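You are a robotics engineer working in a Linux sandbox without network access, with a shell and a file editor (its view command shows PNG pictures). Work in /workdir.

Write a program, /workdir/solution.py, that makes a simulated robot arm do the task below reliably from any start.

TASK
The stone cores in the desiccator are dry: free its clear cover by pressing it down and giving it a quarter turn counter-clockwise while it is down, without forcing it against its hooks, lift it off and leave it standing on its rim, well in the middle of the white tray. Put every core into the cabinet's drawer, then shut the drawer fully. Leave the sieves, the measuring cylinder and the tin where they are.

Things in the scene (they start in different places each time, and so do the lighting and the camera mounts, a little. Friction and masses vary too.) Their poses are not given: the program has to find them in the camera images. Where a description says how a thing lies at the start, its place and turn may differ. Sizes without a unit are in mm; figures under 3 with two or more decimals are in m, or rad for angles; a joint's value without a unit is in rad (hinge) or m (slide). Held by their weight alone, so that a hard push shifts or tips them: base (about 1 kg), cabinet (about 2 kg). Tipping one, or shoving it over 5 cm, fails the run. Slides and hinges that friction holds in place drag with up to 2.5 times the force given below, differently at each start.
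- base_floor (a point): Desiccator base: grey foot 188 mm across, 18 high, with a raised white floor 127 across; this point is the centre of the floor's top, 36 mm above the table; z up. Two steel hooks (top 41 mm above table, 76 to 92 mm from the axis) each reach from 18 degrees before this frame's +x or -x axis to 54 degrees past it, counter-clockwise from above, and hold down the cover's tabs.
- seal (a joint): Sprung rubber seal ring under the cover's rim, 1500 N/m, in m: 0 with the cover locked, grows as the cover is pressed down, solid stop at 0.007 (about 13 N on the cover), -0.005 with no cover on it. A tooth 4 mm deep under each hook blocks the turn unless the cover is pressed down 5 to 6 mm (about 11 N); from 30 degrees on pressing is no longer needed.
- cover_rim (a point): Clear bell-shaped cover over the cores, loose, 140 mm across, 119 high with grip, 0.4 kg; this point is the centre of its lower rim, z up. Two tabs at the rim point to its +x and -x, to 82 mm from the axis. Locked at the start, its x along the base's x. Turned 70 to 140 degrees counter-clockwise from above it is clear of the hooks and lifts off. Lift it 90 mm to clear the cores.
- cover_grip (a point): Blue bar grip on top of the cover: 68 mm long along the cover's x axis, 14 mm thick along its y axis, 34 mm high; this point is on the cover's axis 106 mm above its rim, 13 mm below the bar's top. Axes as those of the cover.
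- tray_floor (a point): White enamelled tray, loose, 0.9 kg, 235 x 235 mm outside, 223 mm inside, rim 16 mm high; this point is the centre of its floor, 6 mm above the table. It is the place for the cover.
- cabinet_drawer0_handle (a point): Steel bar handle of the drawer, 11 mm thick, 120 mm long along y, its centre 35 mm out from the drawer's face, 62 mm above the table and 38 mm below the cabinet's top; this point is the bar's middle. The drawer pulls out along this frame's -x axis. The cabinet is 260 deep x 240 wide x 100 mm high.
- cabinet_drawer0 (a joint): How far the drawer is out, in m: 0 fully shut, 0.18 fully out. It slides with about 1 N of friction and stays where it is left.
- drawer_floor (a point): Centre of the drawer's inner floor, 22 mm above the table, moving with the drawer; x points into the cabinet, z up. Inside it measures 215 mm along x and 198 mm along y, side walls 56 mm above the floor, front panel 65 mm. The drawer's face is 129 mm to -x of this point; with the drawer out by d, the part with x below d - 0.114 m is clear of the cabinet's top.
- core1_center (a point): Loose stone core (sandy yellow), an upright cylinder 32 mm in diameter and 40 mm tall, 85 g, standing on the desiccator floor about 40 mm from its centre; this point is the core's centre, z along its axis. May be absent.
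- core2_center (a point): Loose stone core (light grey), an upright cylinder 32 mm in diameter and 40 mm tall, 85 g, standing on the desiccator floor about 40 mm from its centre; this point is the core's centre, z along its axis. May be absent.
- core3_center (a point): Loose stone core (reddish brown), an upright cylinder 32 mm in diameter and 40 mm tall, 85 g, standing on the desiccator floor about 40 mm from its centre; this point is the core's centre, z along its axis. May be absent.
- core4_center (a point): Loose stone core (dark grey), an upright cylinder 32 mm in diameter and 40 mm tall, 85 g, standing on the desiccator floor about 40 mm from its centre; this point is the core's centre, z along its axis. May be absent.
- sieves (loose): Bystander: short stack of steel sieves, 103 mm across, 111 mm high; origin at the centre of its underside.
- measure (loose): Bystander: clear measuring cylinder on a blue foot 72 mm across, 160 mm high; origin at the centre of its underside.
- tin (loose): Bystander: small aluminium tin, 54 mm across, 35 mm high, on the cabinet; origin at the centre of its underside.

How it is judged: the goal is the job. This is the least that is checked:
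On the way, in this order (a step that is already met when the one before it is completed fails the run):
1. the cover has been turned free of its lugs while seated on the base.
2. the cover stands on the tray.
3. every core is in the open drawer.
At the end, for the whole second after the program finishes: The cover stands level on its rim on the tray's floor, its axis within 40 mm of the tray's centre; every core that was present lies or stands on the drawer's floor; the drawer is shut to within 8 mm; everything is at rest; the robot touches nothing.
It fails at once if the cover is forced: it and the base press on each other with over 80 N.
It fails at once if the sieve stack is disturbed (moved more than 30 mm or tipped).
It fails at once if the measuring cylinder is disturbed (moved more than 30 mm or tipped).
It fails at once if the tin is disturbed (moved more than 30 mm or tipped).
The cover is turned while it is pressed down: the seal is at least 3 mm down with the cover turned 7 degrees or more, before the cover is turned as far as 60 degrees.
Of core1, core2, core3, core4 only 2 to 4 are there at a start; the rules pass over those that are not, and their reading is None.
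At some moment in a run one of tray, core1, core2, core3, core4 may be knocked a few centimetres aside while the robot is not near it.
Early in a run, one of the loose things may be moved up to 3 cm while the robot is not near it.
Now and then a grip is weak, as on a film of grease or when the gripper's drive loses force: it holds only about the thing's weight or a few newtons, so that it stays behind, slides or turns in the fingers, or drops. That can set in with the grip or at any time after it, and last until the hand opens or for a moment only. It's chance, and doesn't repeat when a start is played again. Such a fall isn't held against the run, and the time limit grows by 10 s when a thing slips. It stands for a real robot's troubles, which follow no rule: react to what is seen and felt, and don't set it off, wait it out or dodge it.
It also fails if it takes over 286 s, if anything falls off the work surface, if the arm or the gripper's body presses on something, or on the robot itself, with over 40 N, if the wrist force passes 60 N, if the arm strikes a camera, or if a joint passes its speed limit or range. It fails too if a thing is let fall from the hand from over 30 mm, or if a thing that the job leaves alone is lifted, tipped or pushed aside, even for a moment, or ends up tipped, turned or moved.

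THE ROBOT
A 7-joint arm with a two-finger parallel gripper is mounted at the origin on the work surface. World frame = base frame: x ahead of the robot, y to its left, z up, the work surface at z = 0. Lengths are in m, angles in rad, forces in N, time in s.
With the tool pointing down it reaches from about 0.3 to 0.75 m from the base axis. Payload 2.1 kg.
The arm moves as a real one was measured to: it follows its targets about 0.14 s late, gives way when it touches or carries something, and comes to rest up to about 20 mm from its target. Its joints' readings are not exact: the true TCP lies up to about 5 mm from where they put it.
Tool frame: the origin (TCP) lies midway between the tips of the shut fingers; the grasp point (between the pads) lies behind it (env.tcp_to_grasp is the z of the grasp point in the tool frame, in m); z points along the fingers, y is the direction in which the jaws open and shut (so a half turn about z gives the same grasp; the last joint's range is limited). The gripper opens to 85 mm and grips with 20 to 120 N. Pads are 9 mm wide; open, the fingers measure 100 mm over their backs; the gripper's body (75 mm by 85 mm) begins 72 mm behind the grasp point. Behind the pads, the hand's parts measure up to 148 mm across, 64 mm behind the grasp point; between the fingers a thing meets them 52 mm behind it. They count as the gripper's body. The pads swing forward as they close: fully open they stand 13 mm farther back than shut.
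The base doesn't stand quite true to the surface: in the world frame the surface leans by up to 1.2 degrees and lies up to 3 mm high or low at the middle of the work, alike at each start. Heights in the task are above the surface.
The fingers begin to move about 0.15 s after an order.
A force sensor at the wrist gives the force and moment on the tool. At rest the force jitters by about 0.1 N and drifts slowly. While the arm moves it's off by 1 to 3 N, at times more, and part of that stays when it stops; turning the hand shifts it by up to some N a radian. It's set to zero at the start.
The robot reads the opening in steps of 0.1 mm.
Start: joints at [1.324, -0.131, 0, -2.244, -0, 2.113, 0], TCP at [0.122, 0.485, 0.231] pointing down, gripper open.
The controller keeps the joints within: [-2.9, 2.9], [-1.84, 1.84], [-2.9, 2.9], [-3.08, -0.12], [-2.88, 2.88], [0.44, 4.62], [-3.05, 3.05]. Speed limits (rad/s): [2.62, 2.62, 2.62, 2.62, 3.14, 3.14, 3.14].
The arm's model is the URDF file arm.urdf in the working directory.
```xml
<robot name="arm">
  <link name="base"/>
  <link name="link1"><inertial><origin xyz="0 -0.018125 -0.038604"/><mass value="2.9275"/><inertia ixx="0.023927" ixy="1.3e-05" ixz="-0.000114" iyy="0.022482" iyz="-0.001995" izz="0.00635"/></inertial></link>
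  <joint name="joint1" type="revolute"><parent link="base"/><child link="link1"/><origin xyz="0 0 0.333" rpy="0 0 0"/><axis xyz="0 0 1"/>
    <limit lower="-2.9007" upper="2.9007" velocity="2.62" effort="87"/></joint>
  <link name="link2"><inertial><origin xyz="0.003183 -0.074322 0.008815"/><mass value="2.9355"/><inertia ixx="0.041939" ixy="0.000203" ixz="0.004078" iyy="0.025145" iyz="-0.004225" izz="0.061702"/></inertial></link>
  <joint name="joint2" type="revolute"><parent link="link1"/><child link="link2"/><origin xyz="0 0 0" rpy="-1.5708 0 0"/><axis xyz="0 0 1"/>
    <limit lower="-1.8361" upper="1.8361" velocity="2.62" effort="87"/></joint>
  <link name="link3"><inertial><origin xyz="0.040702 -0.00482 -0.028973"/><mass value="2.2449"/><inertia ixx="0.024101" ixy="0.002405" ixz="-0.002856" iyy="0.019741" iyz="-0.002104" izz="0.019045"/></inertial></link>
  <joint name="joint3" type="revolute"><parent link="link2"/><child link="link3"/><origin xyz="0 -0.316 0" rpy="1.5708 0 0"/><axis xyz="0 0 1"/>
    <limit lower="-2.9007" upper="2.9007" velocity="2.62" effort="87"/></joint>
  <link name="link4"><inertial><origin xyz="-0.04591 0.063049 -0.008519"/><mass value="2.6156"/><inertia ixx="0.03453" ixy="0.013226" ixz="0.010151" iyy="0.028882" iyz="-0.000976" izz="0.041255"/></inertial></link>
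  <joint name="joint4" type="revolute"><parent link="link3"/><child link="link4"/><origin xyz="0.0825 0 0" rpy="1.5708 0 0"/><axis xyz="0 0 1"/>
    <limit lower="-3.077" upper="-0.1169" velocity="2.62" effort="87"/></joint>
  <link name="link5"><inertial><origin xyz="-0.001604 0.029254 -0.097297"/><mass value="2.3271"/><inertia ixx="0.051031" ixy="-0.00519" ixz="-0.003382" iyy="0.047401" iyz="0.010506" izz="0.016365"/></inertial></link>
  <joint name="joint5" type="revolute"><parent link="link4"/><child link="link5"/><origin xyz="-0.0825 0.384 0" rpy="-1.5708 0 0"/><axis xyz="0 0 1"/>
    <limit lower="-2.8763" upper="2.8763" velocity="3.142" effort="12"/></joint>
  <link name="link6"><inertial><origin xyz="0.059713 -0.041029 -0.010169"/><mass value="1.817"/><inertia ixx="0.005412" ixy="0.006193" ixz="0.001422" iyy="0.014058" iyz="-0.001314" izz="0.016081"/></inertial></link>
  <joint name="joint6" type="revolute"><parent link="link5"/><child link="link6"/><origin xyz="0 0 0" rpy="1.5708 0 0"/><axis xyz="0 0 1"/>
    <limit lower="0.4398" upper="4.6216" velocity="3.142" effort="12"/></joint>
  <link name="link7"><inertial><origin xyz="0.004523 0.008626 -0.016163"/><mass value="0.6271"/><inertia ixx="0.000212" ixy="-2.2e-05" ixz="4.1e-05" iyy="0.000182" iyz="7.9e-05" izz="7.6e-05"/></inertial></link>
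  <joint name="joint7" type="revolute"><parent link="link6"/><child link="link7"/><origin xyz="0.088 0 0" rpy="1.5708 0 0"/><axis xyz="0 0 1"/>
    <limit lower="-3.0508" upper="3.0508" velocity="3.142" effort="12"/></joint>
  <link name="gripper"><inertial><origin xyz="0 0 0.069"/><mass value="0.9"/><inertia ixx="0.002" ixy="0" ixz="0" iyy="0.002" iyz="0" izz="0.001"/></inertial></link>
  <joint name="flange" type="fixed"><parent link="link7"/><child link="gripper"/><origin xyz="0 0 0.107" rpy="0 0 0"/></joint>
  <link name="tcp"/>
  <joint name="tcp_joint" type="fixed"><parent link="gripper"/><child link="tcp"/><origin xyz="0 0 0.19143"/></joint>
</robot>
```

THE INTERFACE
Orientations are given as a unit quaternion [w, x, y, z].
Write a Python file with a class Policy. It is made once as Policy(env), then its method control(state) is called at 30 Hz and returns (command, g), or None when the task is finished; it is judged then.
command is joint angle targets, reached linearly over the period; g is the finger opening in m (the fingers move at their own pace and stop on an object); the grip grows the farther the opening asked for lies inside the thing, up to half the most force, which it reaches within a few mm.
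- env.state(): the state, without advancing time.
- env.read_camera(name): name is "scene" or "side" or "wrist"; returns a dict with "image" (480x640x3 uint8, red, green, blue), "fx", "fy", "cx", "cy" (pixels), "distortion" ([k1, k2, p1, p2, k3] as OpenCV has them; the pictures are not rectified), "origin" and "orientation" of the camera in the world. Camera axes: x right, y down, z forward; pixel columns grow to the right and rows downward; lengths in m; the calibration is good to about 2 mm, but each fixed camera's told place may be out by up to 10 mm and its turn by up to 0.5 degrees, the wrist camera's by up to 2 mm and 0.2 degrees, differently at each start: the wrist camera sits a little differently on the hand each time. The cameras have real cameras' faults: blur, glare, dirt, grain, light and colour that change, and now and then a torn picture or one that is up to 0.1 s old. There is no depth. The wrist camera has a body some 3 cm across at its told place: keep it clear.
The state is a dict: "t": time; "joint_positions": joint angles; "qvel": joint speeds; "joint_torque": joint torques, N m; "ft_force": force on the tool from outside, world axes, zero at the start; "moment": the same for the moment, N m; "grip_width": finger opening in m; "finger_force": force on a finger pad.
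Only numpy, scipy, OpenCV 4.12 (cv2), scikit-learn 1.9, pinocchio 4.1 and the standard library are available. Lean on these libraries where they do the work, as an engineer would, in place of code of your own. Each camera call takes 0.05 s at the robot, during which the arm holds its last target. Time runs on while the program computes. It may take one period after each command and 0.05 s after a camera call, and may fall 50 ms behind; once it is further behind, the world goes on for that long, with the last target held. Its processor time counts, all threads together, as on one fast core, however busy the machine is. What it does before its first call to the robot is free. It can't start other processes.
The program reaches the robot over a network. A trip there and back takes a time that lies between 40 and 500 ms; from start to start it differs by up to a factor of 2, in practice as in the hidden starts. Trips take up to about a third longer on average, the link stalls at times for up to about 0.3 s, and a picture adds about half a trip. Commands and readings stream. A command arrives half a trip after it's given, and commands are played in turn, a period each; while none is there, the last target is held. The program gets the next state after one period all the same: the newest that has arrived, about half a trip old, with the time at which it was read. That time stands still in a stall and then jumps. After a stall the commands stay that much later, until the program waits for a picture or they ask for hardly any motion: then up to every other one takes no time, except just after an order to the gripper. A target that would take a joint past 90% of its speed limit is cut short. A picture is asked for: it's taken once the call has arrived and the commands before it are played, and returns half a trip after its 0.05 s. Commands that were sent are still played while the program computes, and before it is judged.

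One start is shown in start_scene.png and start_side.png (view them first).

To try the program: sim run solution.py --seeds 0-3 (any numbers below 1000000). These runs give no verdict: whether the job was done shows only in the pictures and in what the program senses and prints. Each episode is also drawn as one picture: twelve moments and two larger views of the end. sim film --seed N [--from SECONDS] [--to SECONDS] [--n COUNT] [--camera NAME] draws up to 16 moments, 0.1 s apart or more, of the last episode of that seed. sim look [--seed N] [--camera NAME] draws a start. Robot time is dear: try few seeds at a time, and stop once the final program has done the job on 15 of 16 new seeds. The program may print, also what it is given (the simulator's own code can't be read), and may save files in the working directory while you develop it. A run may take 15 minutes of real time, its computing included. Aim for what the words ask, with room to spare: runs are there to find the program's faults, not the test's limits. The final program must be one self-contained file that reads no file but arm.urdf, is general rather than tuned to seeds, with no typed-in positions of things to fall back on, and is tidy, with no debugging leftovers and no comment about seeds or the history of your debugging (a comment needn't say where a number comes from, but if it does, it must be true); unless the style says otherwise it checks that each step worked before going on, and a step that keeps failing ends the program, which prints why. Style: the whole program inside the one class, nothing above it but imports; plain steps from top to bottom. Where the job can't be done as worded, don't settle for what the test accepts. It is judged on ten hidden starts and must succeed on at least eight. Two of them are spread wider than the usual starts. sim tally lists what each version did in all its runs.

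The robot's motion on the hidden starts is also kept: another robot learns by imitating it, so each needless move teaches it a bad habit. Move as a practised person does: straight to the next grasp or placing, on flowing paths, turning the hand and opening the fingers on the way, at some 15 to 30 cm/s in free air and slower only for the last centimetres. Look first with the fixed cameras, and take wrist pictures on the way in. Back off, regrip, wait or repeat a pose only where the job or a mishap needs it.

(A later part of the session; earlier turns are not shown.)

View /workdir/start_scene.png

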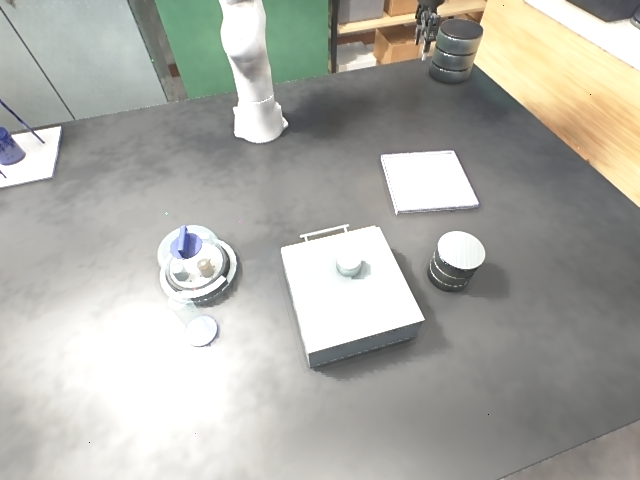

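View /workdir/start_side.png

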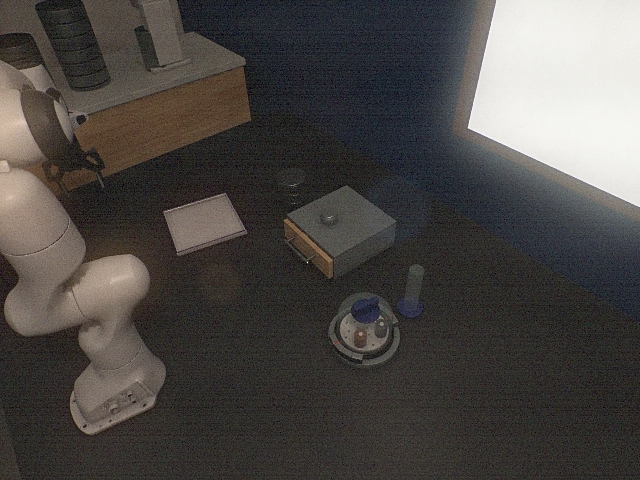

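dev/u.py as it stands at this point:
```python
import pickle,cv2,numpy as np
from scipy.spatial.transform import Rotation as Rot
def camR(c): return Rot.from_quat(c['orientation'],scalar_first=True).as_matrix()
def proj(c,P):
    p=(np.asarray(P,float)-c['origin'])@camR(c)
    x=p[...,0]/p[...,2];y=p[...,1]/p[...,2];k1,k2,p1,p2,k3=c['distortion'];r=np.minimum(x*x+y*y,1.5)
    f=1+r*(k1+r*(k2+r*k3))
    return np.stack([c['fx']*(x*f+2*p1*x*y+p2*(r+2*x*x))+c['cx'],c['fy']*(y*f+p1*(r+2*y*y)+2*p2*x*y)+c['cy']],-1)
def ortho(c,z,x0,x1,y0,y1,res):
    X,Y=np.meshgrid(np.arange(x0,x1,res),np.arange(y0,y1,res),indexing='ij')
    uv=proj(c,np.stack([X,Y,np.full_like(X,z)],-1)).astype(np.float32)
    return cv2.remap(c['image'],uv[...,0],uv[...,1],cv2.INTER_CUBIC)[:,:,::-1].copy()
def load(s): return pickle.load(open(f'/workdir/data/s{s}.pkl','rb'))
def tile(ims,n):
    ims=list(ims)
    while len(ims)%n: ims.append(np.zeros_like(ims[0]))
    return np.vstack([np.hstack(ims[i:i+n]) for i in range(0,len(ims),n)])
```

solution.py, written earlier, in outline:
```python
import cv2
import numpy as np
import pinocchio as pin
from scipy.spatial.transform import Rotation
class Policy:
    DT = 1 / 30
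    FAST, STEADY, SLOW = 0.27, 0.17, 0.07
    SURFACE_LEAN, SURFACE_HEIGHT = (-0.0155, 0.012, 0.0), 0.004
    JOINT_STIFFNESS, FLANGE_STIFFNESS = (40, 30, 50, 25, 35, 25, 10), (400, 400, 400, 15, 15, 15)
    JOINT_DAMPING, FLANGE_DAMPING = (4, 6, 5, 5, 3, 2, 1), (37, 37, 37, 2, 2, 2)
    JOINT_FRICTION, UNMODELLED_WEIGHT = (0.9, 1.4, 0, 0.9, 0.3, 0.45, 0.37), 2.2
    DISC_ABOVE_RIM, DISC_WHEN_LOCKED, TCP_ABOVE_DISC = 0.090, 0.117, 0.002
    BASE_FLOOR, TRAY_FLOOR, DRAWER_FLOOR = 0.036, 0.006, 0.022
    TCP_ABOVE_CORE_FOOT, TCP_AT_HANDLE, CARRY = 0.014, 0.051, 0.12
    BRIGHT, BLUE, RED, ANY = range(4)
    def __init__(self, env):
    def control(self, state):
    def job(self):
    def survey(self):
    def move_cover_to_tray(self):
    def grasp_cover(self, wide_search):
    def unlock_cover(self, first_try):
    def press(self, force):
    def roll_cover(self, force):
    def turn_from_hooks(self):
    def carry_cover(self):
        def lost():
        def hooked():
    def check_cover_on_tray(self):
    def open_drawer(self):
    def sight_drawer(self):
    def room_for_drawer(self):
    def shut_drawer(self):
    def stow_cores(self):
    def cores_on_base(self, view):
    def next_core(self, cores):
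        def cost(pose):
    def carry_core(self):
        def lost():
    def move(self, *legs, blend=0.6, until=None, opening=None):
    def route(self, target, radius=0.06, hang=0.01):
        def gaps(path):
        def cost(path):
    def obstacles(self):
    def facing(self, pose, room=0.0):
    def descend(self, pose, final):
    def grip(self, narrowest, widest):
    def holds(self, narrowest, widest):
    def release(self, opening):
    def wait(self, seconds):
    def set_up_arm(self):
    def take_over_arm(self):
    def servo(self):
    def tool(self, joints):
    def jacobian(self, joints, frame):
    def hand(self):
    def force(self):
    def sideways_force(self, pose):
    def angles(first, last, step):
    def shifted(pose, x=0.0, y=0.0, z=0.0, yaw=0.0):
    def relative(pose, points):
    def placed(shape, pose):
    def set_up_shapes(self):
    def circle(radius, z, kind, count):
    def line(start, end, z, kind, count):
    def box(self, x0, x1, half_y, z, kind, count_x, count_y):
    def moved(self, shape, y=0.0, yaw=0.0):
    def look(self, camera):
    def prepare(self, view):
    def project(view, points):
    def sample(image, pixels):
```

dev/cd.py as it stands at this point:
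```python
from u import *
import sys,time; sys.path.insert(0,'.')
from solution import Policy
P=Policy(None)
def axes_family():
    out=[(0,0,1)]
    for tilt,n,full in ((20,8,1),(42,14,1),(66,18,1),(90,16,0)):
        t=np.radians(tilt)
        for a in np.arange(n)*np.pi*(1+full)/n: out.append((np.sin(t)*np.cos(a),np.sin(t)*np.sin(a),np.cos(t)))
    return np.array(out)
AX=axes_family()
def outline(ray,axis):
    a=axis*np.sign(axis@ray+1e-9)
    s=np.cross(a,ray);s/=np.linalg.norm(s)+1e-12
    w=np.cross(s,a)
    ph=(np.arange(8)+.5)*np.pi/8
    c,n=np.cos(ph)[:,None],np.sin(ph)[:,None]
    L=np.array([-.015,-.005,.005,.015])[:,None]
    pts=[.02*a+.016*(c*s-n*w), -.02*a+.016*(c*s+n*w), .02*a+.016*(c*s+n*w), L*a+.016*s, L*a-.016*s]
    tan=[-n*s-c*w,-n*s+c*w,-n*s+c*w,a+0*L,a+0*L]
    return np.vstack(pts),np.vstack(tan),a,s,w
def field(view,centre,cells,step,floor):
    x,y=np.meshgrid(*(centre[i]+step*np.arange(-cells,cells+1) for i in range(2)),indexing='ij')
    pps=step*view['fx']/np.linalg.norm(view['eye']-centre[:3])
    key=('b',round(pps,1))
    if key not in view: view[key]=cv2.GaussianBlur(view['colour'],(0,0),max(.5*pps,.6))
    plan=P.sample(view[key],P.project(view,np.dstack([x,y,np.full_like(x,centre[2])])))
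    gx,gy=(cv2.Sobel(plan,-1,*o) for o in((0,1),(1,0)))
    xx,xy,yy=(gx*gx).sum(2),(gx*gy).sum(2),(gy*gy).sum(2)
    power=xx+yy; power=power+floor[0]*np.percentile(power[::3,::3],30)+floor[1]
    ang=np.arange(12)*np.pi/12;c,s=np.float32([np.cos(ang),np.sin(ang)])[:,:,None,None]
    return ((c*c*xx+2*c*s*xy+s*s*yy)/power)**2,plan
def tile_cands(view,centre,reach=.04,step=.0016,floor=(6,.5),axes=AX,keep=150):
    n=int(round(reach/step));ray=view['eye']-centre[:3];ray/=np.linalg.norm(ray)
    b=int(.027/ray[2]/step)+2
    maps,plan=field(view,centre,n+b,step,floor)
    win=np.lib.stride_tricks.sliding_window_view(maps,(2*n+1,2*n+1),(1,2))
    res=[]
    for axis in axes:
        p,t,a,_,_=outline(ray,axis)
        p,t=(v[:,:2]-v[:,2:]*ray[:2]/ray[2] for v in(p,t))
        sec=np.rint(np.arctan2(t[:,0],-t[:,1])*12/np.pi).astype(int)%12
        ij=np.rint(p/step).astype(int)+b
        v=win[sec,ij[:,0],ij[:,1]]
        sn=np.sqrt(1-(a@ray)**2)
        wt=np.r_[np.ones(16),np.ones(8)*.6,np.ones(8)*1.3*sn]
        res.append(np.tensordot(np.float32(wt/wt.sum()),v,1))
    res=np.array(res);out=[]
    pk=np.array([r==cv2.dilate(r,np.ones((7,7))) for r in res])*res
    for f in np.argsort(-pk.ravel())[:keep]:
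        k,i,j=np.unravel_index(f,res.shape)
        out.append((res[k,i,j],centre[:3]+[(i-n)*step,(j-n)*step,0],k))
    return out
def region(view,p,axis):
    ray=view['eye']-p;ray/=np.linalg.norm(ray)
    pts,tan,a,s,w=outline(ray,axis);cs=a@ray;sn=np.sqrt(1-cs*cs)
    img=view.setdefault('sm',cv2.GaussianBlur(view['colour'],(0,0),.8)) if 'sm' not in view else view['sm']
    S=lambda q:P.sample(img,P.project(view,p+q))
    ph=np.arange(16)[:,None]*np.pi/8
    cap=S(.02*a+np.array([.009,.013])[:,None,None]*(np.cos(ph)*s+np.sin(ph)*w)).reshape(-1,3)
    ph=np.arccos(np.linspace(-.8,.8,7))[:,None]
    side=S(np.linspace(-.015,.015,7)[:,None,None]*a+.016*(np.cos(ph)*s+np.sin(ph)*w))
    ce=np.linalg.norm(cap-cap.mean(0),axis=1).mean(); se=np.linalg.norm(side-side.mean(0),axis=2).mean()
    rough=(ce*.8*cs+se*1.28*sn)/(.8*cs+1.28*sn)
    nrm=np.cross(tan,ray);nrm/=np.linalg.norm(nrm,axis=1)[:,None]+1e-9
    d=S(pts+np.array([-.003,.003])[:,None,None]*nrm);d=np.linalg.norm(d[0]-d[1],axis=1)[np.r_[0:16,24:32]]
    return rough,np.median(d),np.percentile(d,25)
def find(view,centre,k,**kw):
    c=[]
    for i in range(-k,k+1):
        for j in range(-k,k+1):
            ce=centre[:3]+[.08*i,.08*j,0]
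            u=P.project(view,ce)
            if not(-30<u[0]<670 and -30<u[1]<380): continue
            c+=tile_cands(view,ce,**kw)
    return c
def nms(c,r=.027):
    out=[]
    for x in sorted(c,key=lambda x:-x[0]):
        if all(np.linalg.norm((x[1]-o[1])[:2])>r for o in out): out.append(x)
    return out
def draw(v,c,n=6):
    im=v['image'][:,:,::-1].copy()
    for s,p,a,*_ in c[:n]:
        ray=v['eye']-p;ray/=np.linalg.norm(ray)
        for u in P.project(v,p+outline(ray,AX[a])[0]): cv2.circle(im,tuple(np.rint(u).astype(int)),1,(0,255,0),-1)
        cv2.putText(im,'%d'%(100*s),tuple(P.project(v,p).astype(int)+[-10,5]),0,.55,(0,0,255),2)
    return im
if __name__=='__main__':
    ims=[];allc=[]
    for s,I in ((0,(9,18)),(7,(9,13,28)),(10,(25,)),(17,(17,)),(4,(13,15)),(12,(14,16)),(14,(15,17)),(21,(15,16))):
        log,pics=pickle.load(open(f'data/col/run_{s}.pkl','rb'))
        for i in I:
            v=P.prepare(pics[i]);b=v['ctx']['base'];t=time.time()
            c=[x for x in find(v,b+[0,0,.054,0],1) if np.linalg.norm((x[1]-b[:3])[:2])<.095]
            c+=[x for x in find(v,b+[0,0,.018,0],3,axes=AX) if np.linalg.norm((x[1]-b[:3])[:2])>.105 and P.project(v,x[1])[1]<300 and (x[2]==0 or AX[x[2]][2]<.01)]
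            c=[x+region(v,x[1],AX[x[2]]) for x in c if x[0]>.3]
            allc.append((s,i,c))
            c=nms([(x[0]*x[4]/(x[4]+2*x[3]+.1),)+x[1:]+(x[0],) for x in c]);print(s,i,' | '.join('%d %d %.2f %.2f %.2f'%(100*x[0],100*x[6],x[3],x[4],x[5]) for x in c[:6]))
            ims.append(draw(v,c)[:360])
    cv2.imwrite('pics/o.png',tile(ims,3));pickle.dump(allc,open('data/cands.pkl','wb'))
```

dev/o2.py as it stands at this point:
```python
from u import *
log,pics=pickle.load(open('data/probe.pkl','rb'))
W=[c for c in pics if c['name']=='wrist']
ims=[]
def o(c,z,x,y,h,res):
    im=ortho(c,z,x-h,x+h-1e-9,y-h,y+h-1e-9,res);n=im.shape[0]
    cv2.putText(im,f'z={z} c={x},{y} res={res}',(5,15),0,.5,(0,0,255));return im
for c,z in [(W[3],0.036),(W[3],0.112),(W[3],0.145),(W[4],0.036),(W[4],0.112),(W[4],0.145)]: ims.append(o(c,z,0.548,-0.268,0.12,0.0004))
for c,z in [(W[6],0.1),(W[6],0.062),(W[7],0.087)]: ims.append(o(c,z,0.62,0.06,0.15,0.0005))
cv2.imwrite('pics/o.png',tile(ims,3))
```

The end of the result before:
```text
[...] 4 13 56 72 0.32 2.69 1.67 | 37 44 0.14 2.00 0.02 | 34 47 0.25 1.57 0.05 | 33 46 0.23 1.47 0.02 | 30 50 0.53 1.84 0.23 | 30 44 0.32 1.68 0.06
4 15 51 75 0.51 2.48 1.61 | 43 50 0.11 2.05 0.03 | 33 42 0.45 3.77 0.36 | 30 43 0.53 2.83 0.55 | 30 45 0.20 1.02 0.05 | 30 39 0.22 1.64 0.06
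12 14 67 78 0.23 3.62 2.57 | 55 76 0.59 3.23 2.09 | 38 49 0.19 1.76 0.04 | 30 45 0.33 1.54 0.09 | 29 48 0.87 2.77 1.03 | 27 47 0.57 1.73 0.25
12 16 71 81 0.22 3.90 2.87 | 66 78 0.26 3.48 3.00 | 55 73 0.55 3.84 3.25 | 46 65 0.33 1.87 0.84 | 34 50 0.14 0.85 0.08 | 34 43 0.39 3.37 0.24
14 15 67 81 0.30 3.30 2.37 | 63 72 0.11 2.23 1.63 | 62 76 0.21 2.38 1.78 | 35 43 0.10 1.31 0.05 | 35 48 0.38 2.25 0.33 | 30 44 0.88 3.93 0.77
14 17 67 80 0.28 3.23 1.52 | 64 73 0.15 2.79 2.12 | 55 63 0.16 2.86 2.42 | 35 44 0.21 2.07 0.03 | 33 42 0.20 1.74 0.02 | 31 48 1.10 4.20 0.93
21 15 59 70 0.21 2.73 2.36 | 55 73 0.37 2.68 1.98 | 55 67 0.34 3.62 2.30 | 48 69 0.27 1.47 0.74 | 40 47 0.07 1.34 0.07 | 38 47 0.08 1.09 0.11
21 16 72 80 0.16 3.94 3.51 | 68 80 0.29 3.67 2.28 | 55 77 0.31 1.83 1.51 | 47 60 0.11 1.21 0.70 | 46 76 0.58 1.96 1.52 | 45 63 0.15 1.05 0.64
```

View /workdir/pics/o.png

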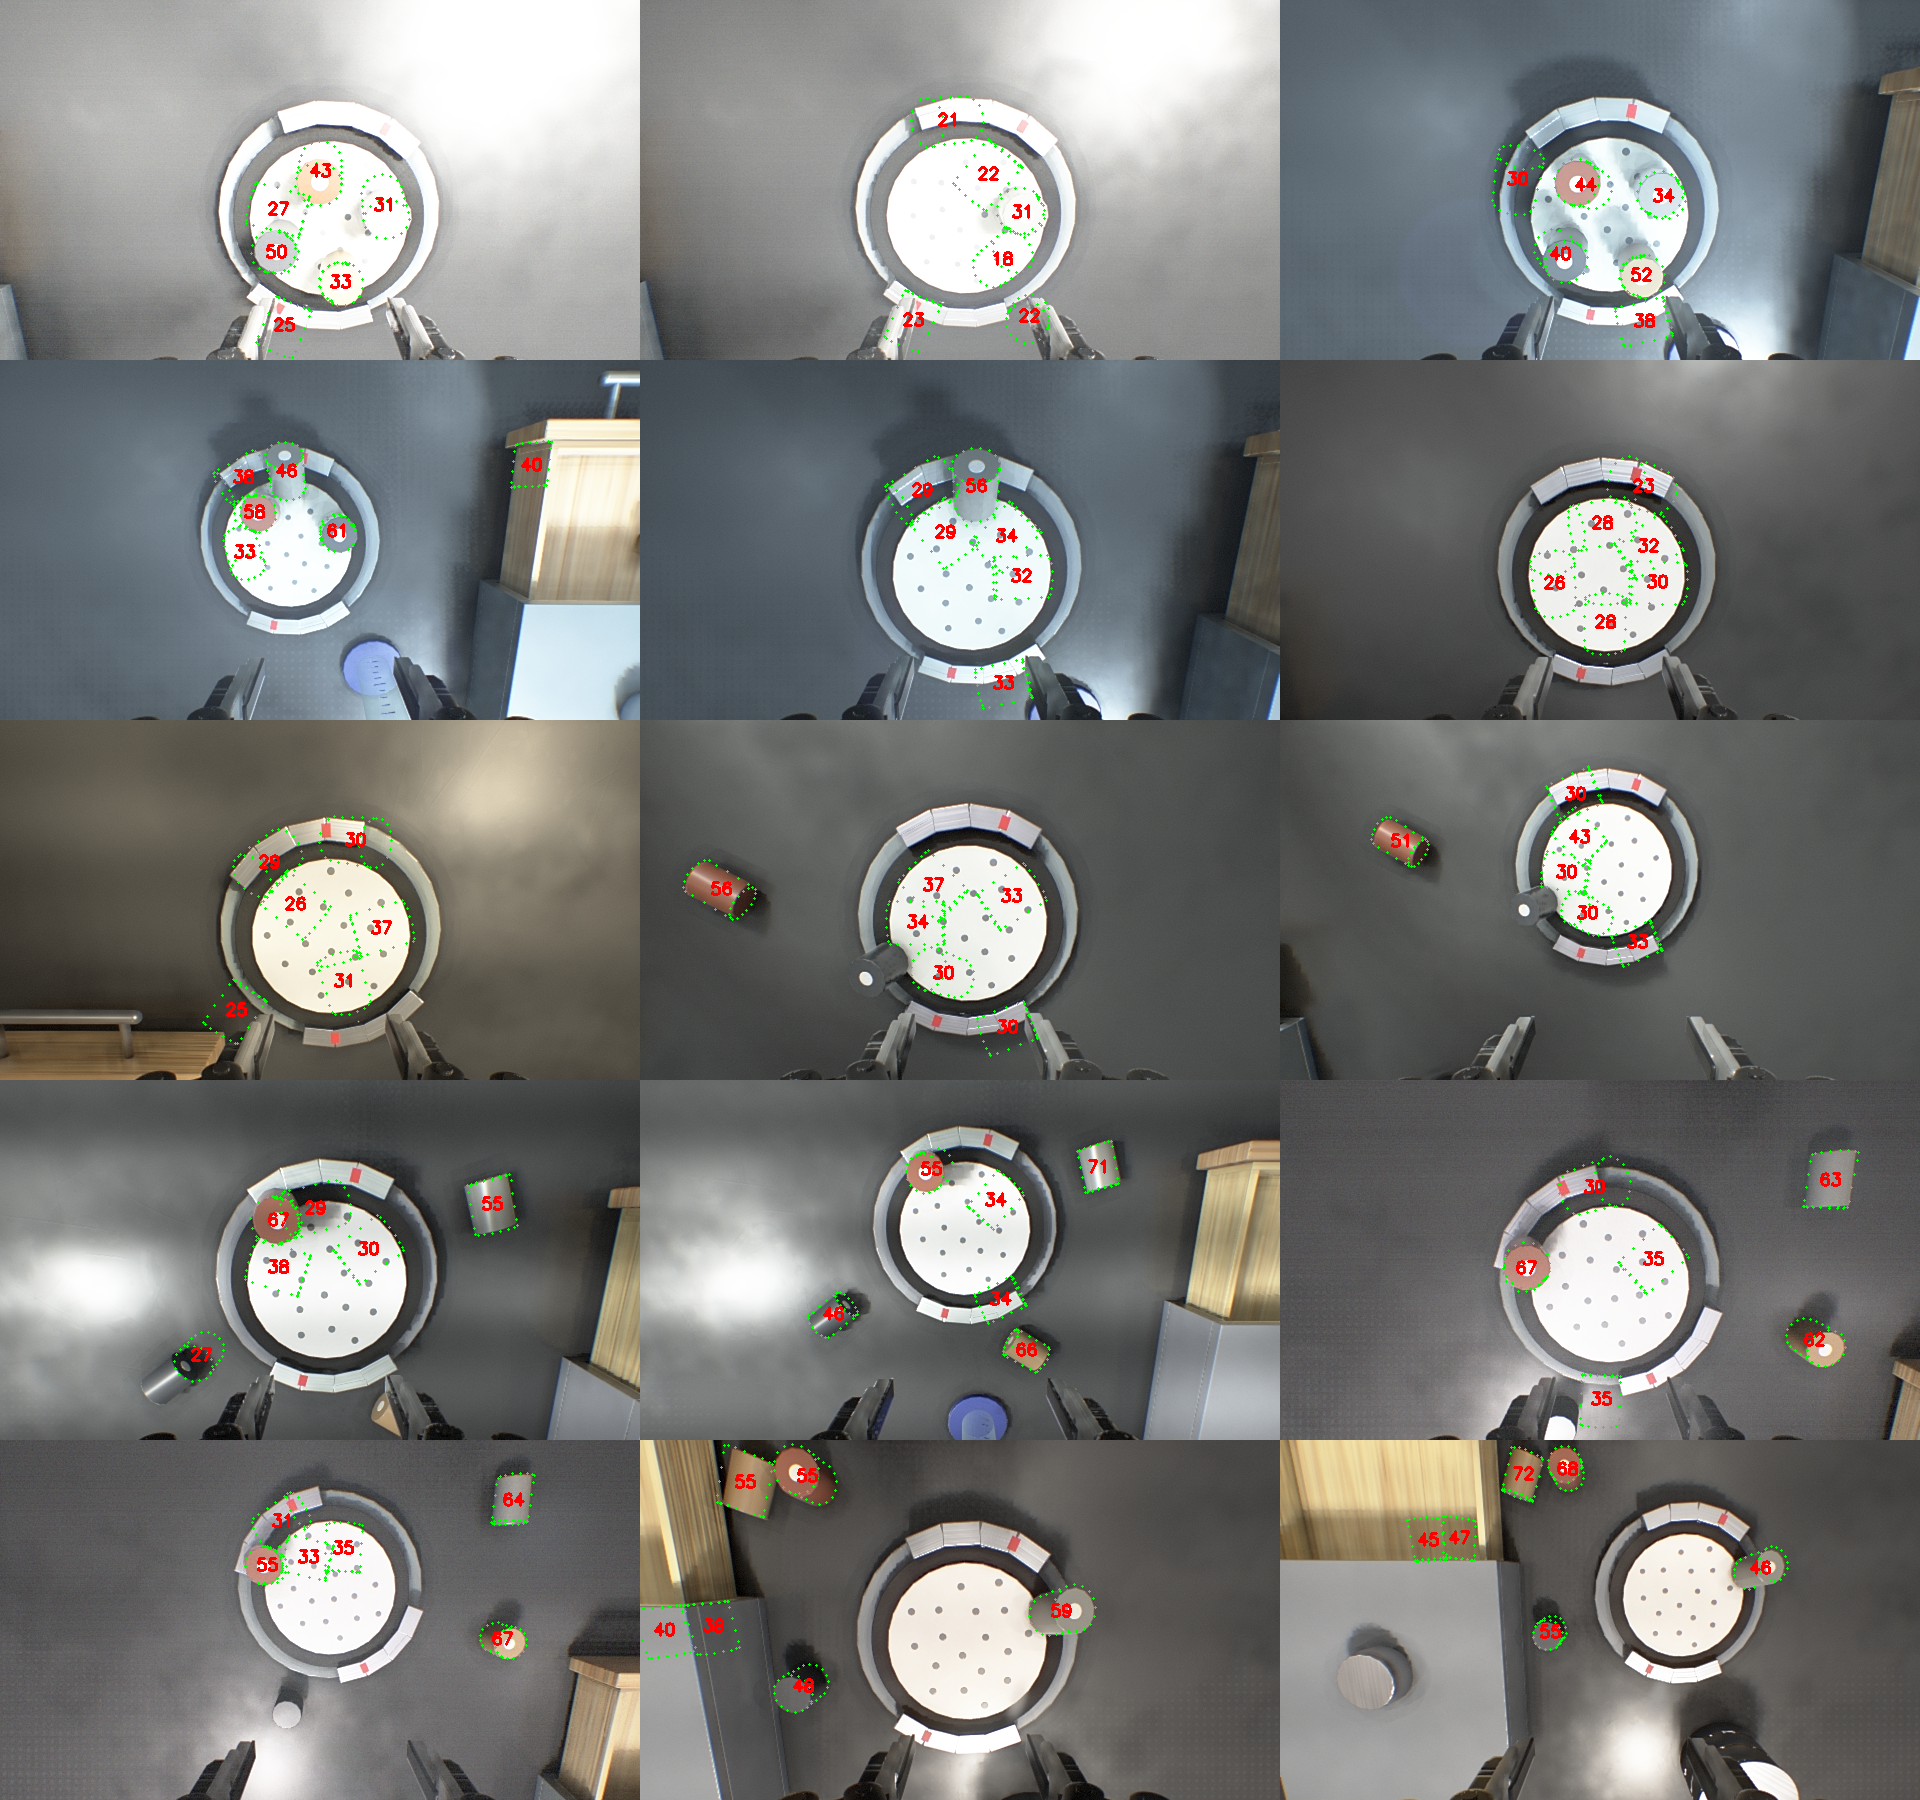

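```bash
cd /workdir && cat > dev/ce.py <<'E'
from u import *
import sys,time; sys.path.insert(0,'.')
from solution import Policy
P=Policy(None)
def likeness(view,cores,gap=2.5,noise=.3,rw=1.5,dotw=.25,dbg=False):
    if 'sm' not in view: view['sm']=cv2.GaussianBlur(view['colour'],(0,0),.7)
    centre,axis=cores[:,:3],cores[:,3:]
    ray=view['eye']-centre;ray/=np.linalg.norm(ray,axis=1,keepdims=True)
    across=np.cross(axis,ray);sn=np.linalg.norm(across,axis=1,keepdims=True)+1e-9
    cs=(axis*ray).sum(1,keepdims=True);across*=np.sign(cs)/sn
    sn,cs=np.float32(sn),np.float32(abs(cs))
    mid=P.project(view,centre)
    X,Y=((P.project(view,centre+1e-3*d)-mid) for d in(across,np.cross(ray,across)))
    mid,X,Y=(np.float32(a[:,0]+1j*a[:,1]).astype(np.complex64)[:,None] if 0 else (a[:,0]+1j*a[:,1]).astype(np.complex64)[:,None] for a in(mid,X,Y))
    def at(p):
        q=(mid+p.real*X+p.imag*Y).astype(np.complex64)
        return P.sample(view['sm'],q.view(np.float32).reshape(*q.shape,2))
    def diff(a,b): return np.sqrt(cv2.transform((a-b)**2,np.ones((1,3))))
    ph=np.float32(np.radians([35,62,90,118,145]));c,s=np.cos(ph),np.sin(ph)
    top=20j*sn
    arc=16*(c+1j*cs*s);nrm=cs*c+1j*s;nrm/=abs(nrm)
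    side=16+1j*(20*sn+6*cs)*np.float32([-.75,-.25,.25,.75])
    edge=np.hstack([top+arc,side,-top-arc,-side,top-arc]);one=np.ones_like(side)
    nrm=gap*np.hstack([nrm,one,-nrm,-one,-nrm])
    inner=at(edge-nrm)
    d=diff(inner,at(edge+nrm))
    ring=np.exp(1j*np.float32(np.arange(8)*np.pi/4))
    cap=at(top+11*(ring.real+1j*cs*ring.imag))
    capr=diff(cap,cap.mean(1,keepdims=True)).mean(1)
    wall=[at(top*k-arc[:,::2]*.85) for k in(-.75,-.25,.25,.7)];wm=sum(wall)/4
    wallr=sum(diff(w,wm) for w in wall).mean(1)/4
    sn,cs=sn[:,0],cs[:,0]
    rough=((capr*cs**2+wallr*sn**2))[:,None]
    e=d*d/(d*d+(noise+rw*rough)**2)
    score=np.exp(np.log(e+.1).mean(1))-.1
    dd=np.maximum(at(top+0*ring[:1])[...,0]-cap[...,0],0).min(1)
    dot=dd*dd/(dd*dd+(noise+rw*capr)**2)
    if dbg: print(e.round(1),rough,dot)
    return (1-dotw)*score+dotw*dot*np.sqrt(score.clip(0))
def axes_family(tilts):
    return np.array([(np.sin(t)*np.cos(a),np.sin(t)*np.sin(a),np.cos(t)) for t,n in tilts for t in [np.radians(t)] for a in np.arange(n)*np.pi*(2-(t>1.5))/n])
FLAT=axes_family([(0,1),(90,10)]);ALL=axes_family([(0,1),(25,7),(55,12),(90,10)])
def total(views,c,**kw):
    return sum(w*np.concatenate([likeness(v,c[i:i+8000]+np.r_[v.get('off',[0,0,0]),0,0,0],**kw) for i in range(0,len(c),8000)]) for v,w in views)/sum(w for v,w in views)
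def find(views,base,n=6,step=.004,**kw):
    v=views[0][0]
    g=np.mgrid[-.2:.2:step,-.25:.25:step].reshape(2,-1).T;r=np.hypot(*g.T)
    H=[]
    for m,z,A in ((r<.09,.053,ALL),(r>.1,.018,FLAT)):
        p=np.c_[g[m]+base[:2],np.full(m.sum(),z)];u=P.project(v,p);p=p[(u>15).all(1)&(u<(625,295)).all(1)]
        H.append(np.c_[np.repeat(p,len(A),0),np.tile(A,(len(p),1))])
    H=np.vstack(H);s=total(views[:1],H,**kw)
    rng=np.random.default_rng(0);out=[]
    for _ in range(n+6):
        k=s.argmax();near=np.linalg.norm(H[:,:2]-H[k,:2],axis=1)<.02
        c=H[near][np.argsort(-s[near])[:40]];s[near]=-1;free=H[k,2]>.03
        for sc in(1,.7,.5,.3):
            j=np.repeat(c,10,0);j+=rng.normal(size=j.shape)*sc*np.array([.002,.002,.002*free,.15,.15,.15*free])*np.c_[np.ones((len(j),3)),np.repeat(free|(j[:,5:]<.5),3,1)]
            j[:,2]=j[:,2].clip(.018,.058);j[:,3:]/=np.linalg.norm(j[:,3:],axis=1,keepdims=True);c=np.vstack([c,j]);t=total(views,c,**kw);o=np.argsort(-t)[:20];c=c[o];t=t[o]
        out.append((t[0],c[0]))
    res=[]
    for x in sorted(out,key=lambda x:-x[0]):
        if all(np.linalg.norm((x[1]-o[1])[:2])>.028 for o in res): res.append(x)
    return res[:n]
def draw(v,c):
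    from cd import outline
    im=v['image'][:,:,::-1].copy()
    for s,h in c:
        p=h[:3]+v.get('off',0);ray=v['eye']-p;ray/=np.linalg.norm(ray)
        for u in P.project(v,p+outline(ray,h[3:])[0]): cv2.circle(im,tuple(np.rint(u).astype(int)),1,(0,255,0),-1)
        cv2.putText(im,'%d'%(100*s),tuple(P.project(v,p).astype(int)+[-10,5]),0,.55,(0,0,255),2)
    return im
def align(v,base):
    b,q=P.search([v],P.base_shape,base,.02,.002);b=P.fit(v,P.base_shape,b,[.01,.01]);v['off']=(b-base)[:3];return q
if __name__=='__main__':
    ims=[];kw=eval('dict(%s)'%sys.argv[2]) if len(sys.argv)>2 else {}
    for s,I in ((0,(9,18)),(7,(9,13,28)),(10,(25,)),(17,(17,)),(4,(13,15)),(12,(14,16)),(14,(15,17)),(21,(15,16))):
        log,pics=pickle.load(open(f'data/col/run_{s}.pkl','rb'))
        for i in I:
            v=P.prepare(pics[i]);b=v['ctx']['base'];t=time.time();views=[(v,1)]
            if float(sys.argv[1]):
                J=(len(pics)-3,len(pics)-2) if s in(4,12,14,21) else (15,16) if (s,i)==(7,13) else (i-2,i-1)
                for j in J:
                    f=P.prepare(pics[j]);q=align(f,b)
                    if q>.3: views.append((f,float(sys.argv[1])))
            c=find(views,b,**kw);print(s,i,len(views),'%.1f'%(time.time()-t),[int(100*x[0]) for x in c])
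            ims.append(draw(v,c)[:360])
    cv2.imwrite('pics/o.png',tile(ims,3))
E
python dev/ce.py 0; cp pics/o.png pics/o2.png; python dev/ce.py 0.5
```

View /workdir/pics/o.png

```text
0 9 1 0.5 [92, 79, 59, 44, 41, 40]
0 18 1 0.4 [43, 42, 39, 37, 32, 31]
7 9 1 0.4 [98, 89, 88, 74, 50, 46]
7 13 1 0.6 [96, 95, 84, 59, 43, 39]
7 28 1 0.4 [88, 54, 41, 39, 37, 35]
10 25 1 0.4 [42, 40, 38, 37, 35, 33]
17 17 1 0.4 [40, 39, 38, 36, 36, 35]
4 13 1 0.4 [70, 59, 48, 43, 42, 39]
4 15 1 0.4 [69, 59, 52, 44, 42, 40]
12 14 1 0.4 [97, 67, 65, 49, 43, 39]
12 16 1 0.4 [97, 87, 85, 73, 45, 40]
14 15 1 0.4 [95, 92, 72, 44, 42, 40]
14 17 1 0.4 [97, 90, 71, 48, 42, 41]
21 15 1 0.4 [94, 91, 73, 57, 46, 42]
21 16 1 0.5 [95, 89, 73, 66, 56, 51]
0 9 2 0.5 [66, 57, 43, 34, 31, 31]
0 18 3 0.6 [50, 31, 25, 21, 20, 18]
7 9 3 0.5 [76, 75, 73, 71, 32, 29]
7 13 3 0.6 [77, 76, 70, 41, 28, 27]
7 28 3 0.8 [75, 36, 27, 26, 24, 23]
10 25 3 0.5 [25, 23, 23, 22, 21, 21]
17 17 3 0.5 [27, 25, 25, 23, 22, 21]
4 13 3 0.5 [61, 58, 28, 26, 25, 23]
4 15 3 0.6 [60, 60, 32, 30, 26, 26]
12 14 3 0.5 [83, 57, 54, 36, 27, 27]
12 16 3 0.6 [87, 71, 67, 59, 32, 28]
14 15 3 0.6 [80, 64, 51, 34, 28, 27]
14 17 3 0.8 [79, 64, 53, 48, 35, 27]
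21 15 3 0.6 [77, 58, 46, 38, 30, 26]
21 16 3 0.6 [73, 62, 46, 43, 33, 32]
```

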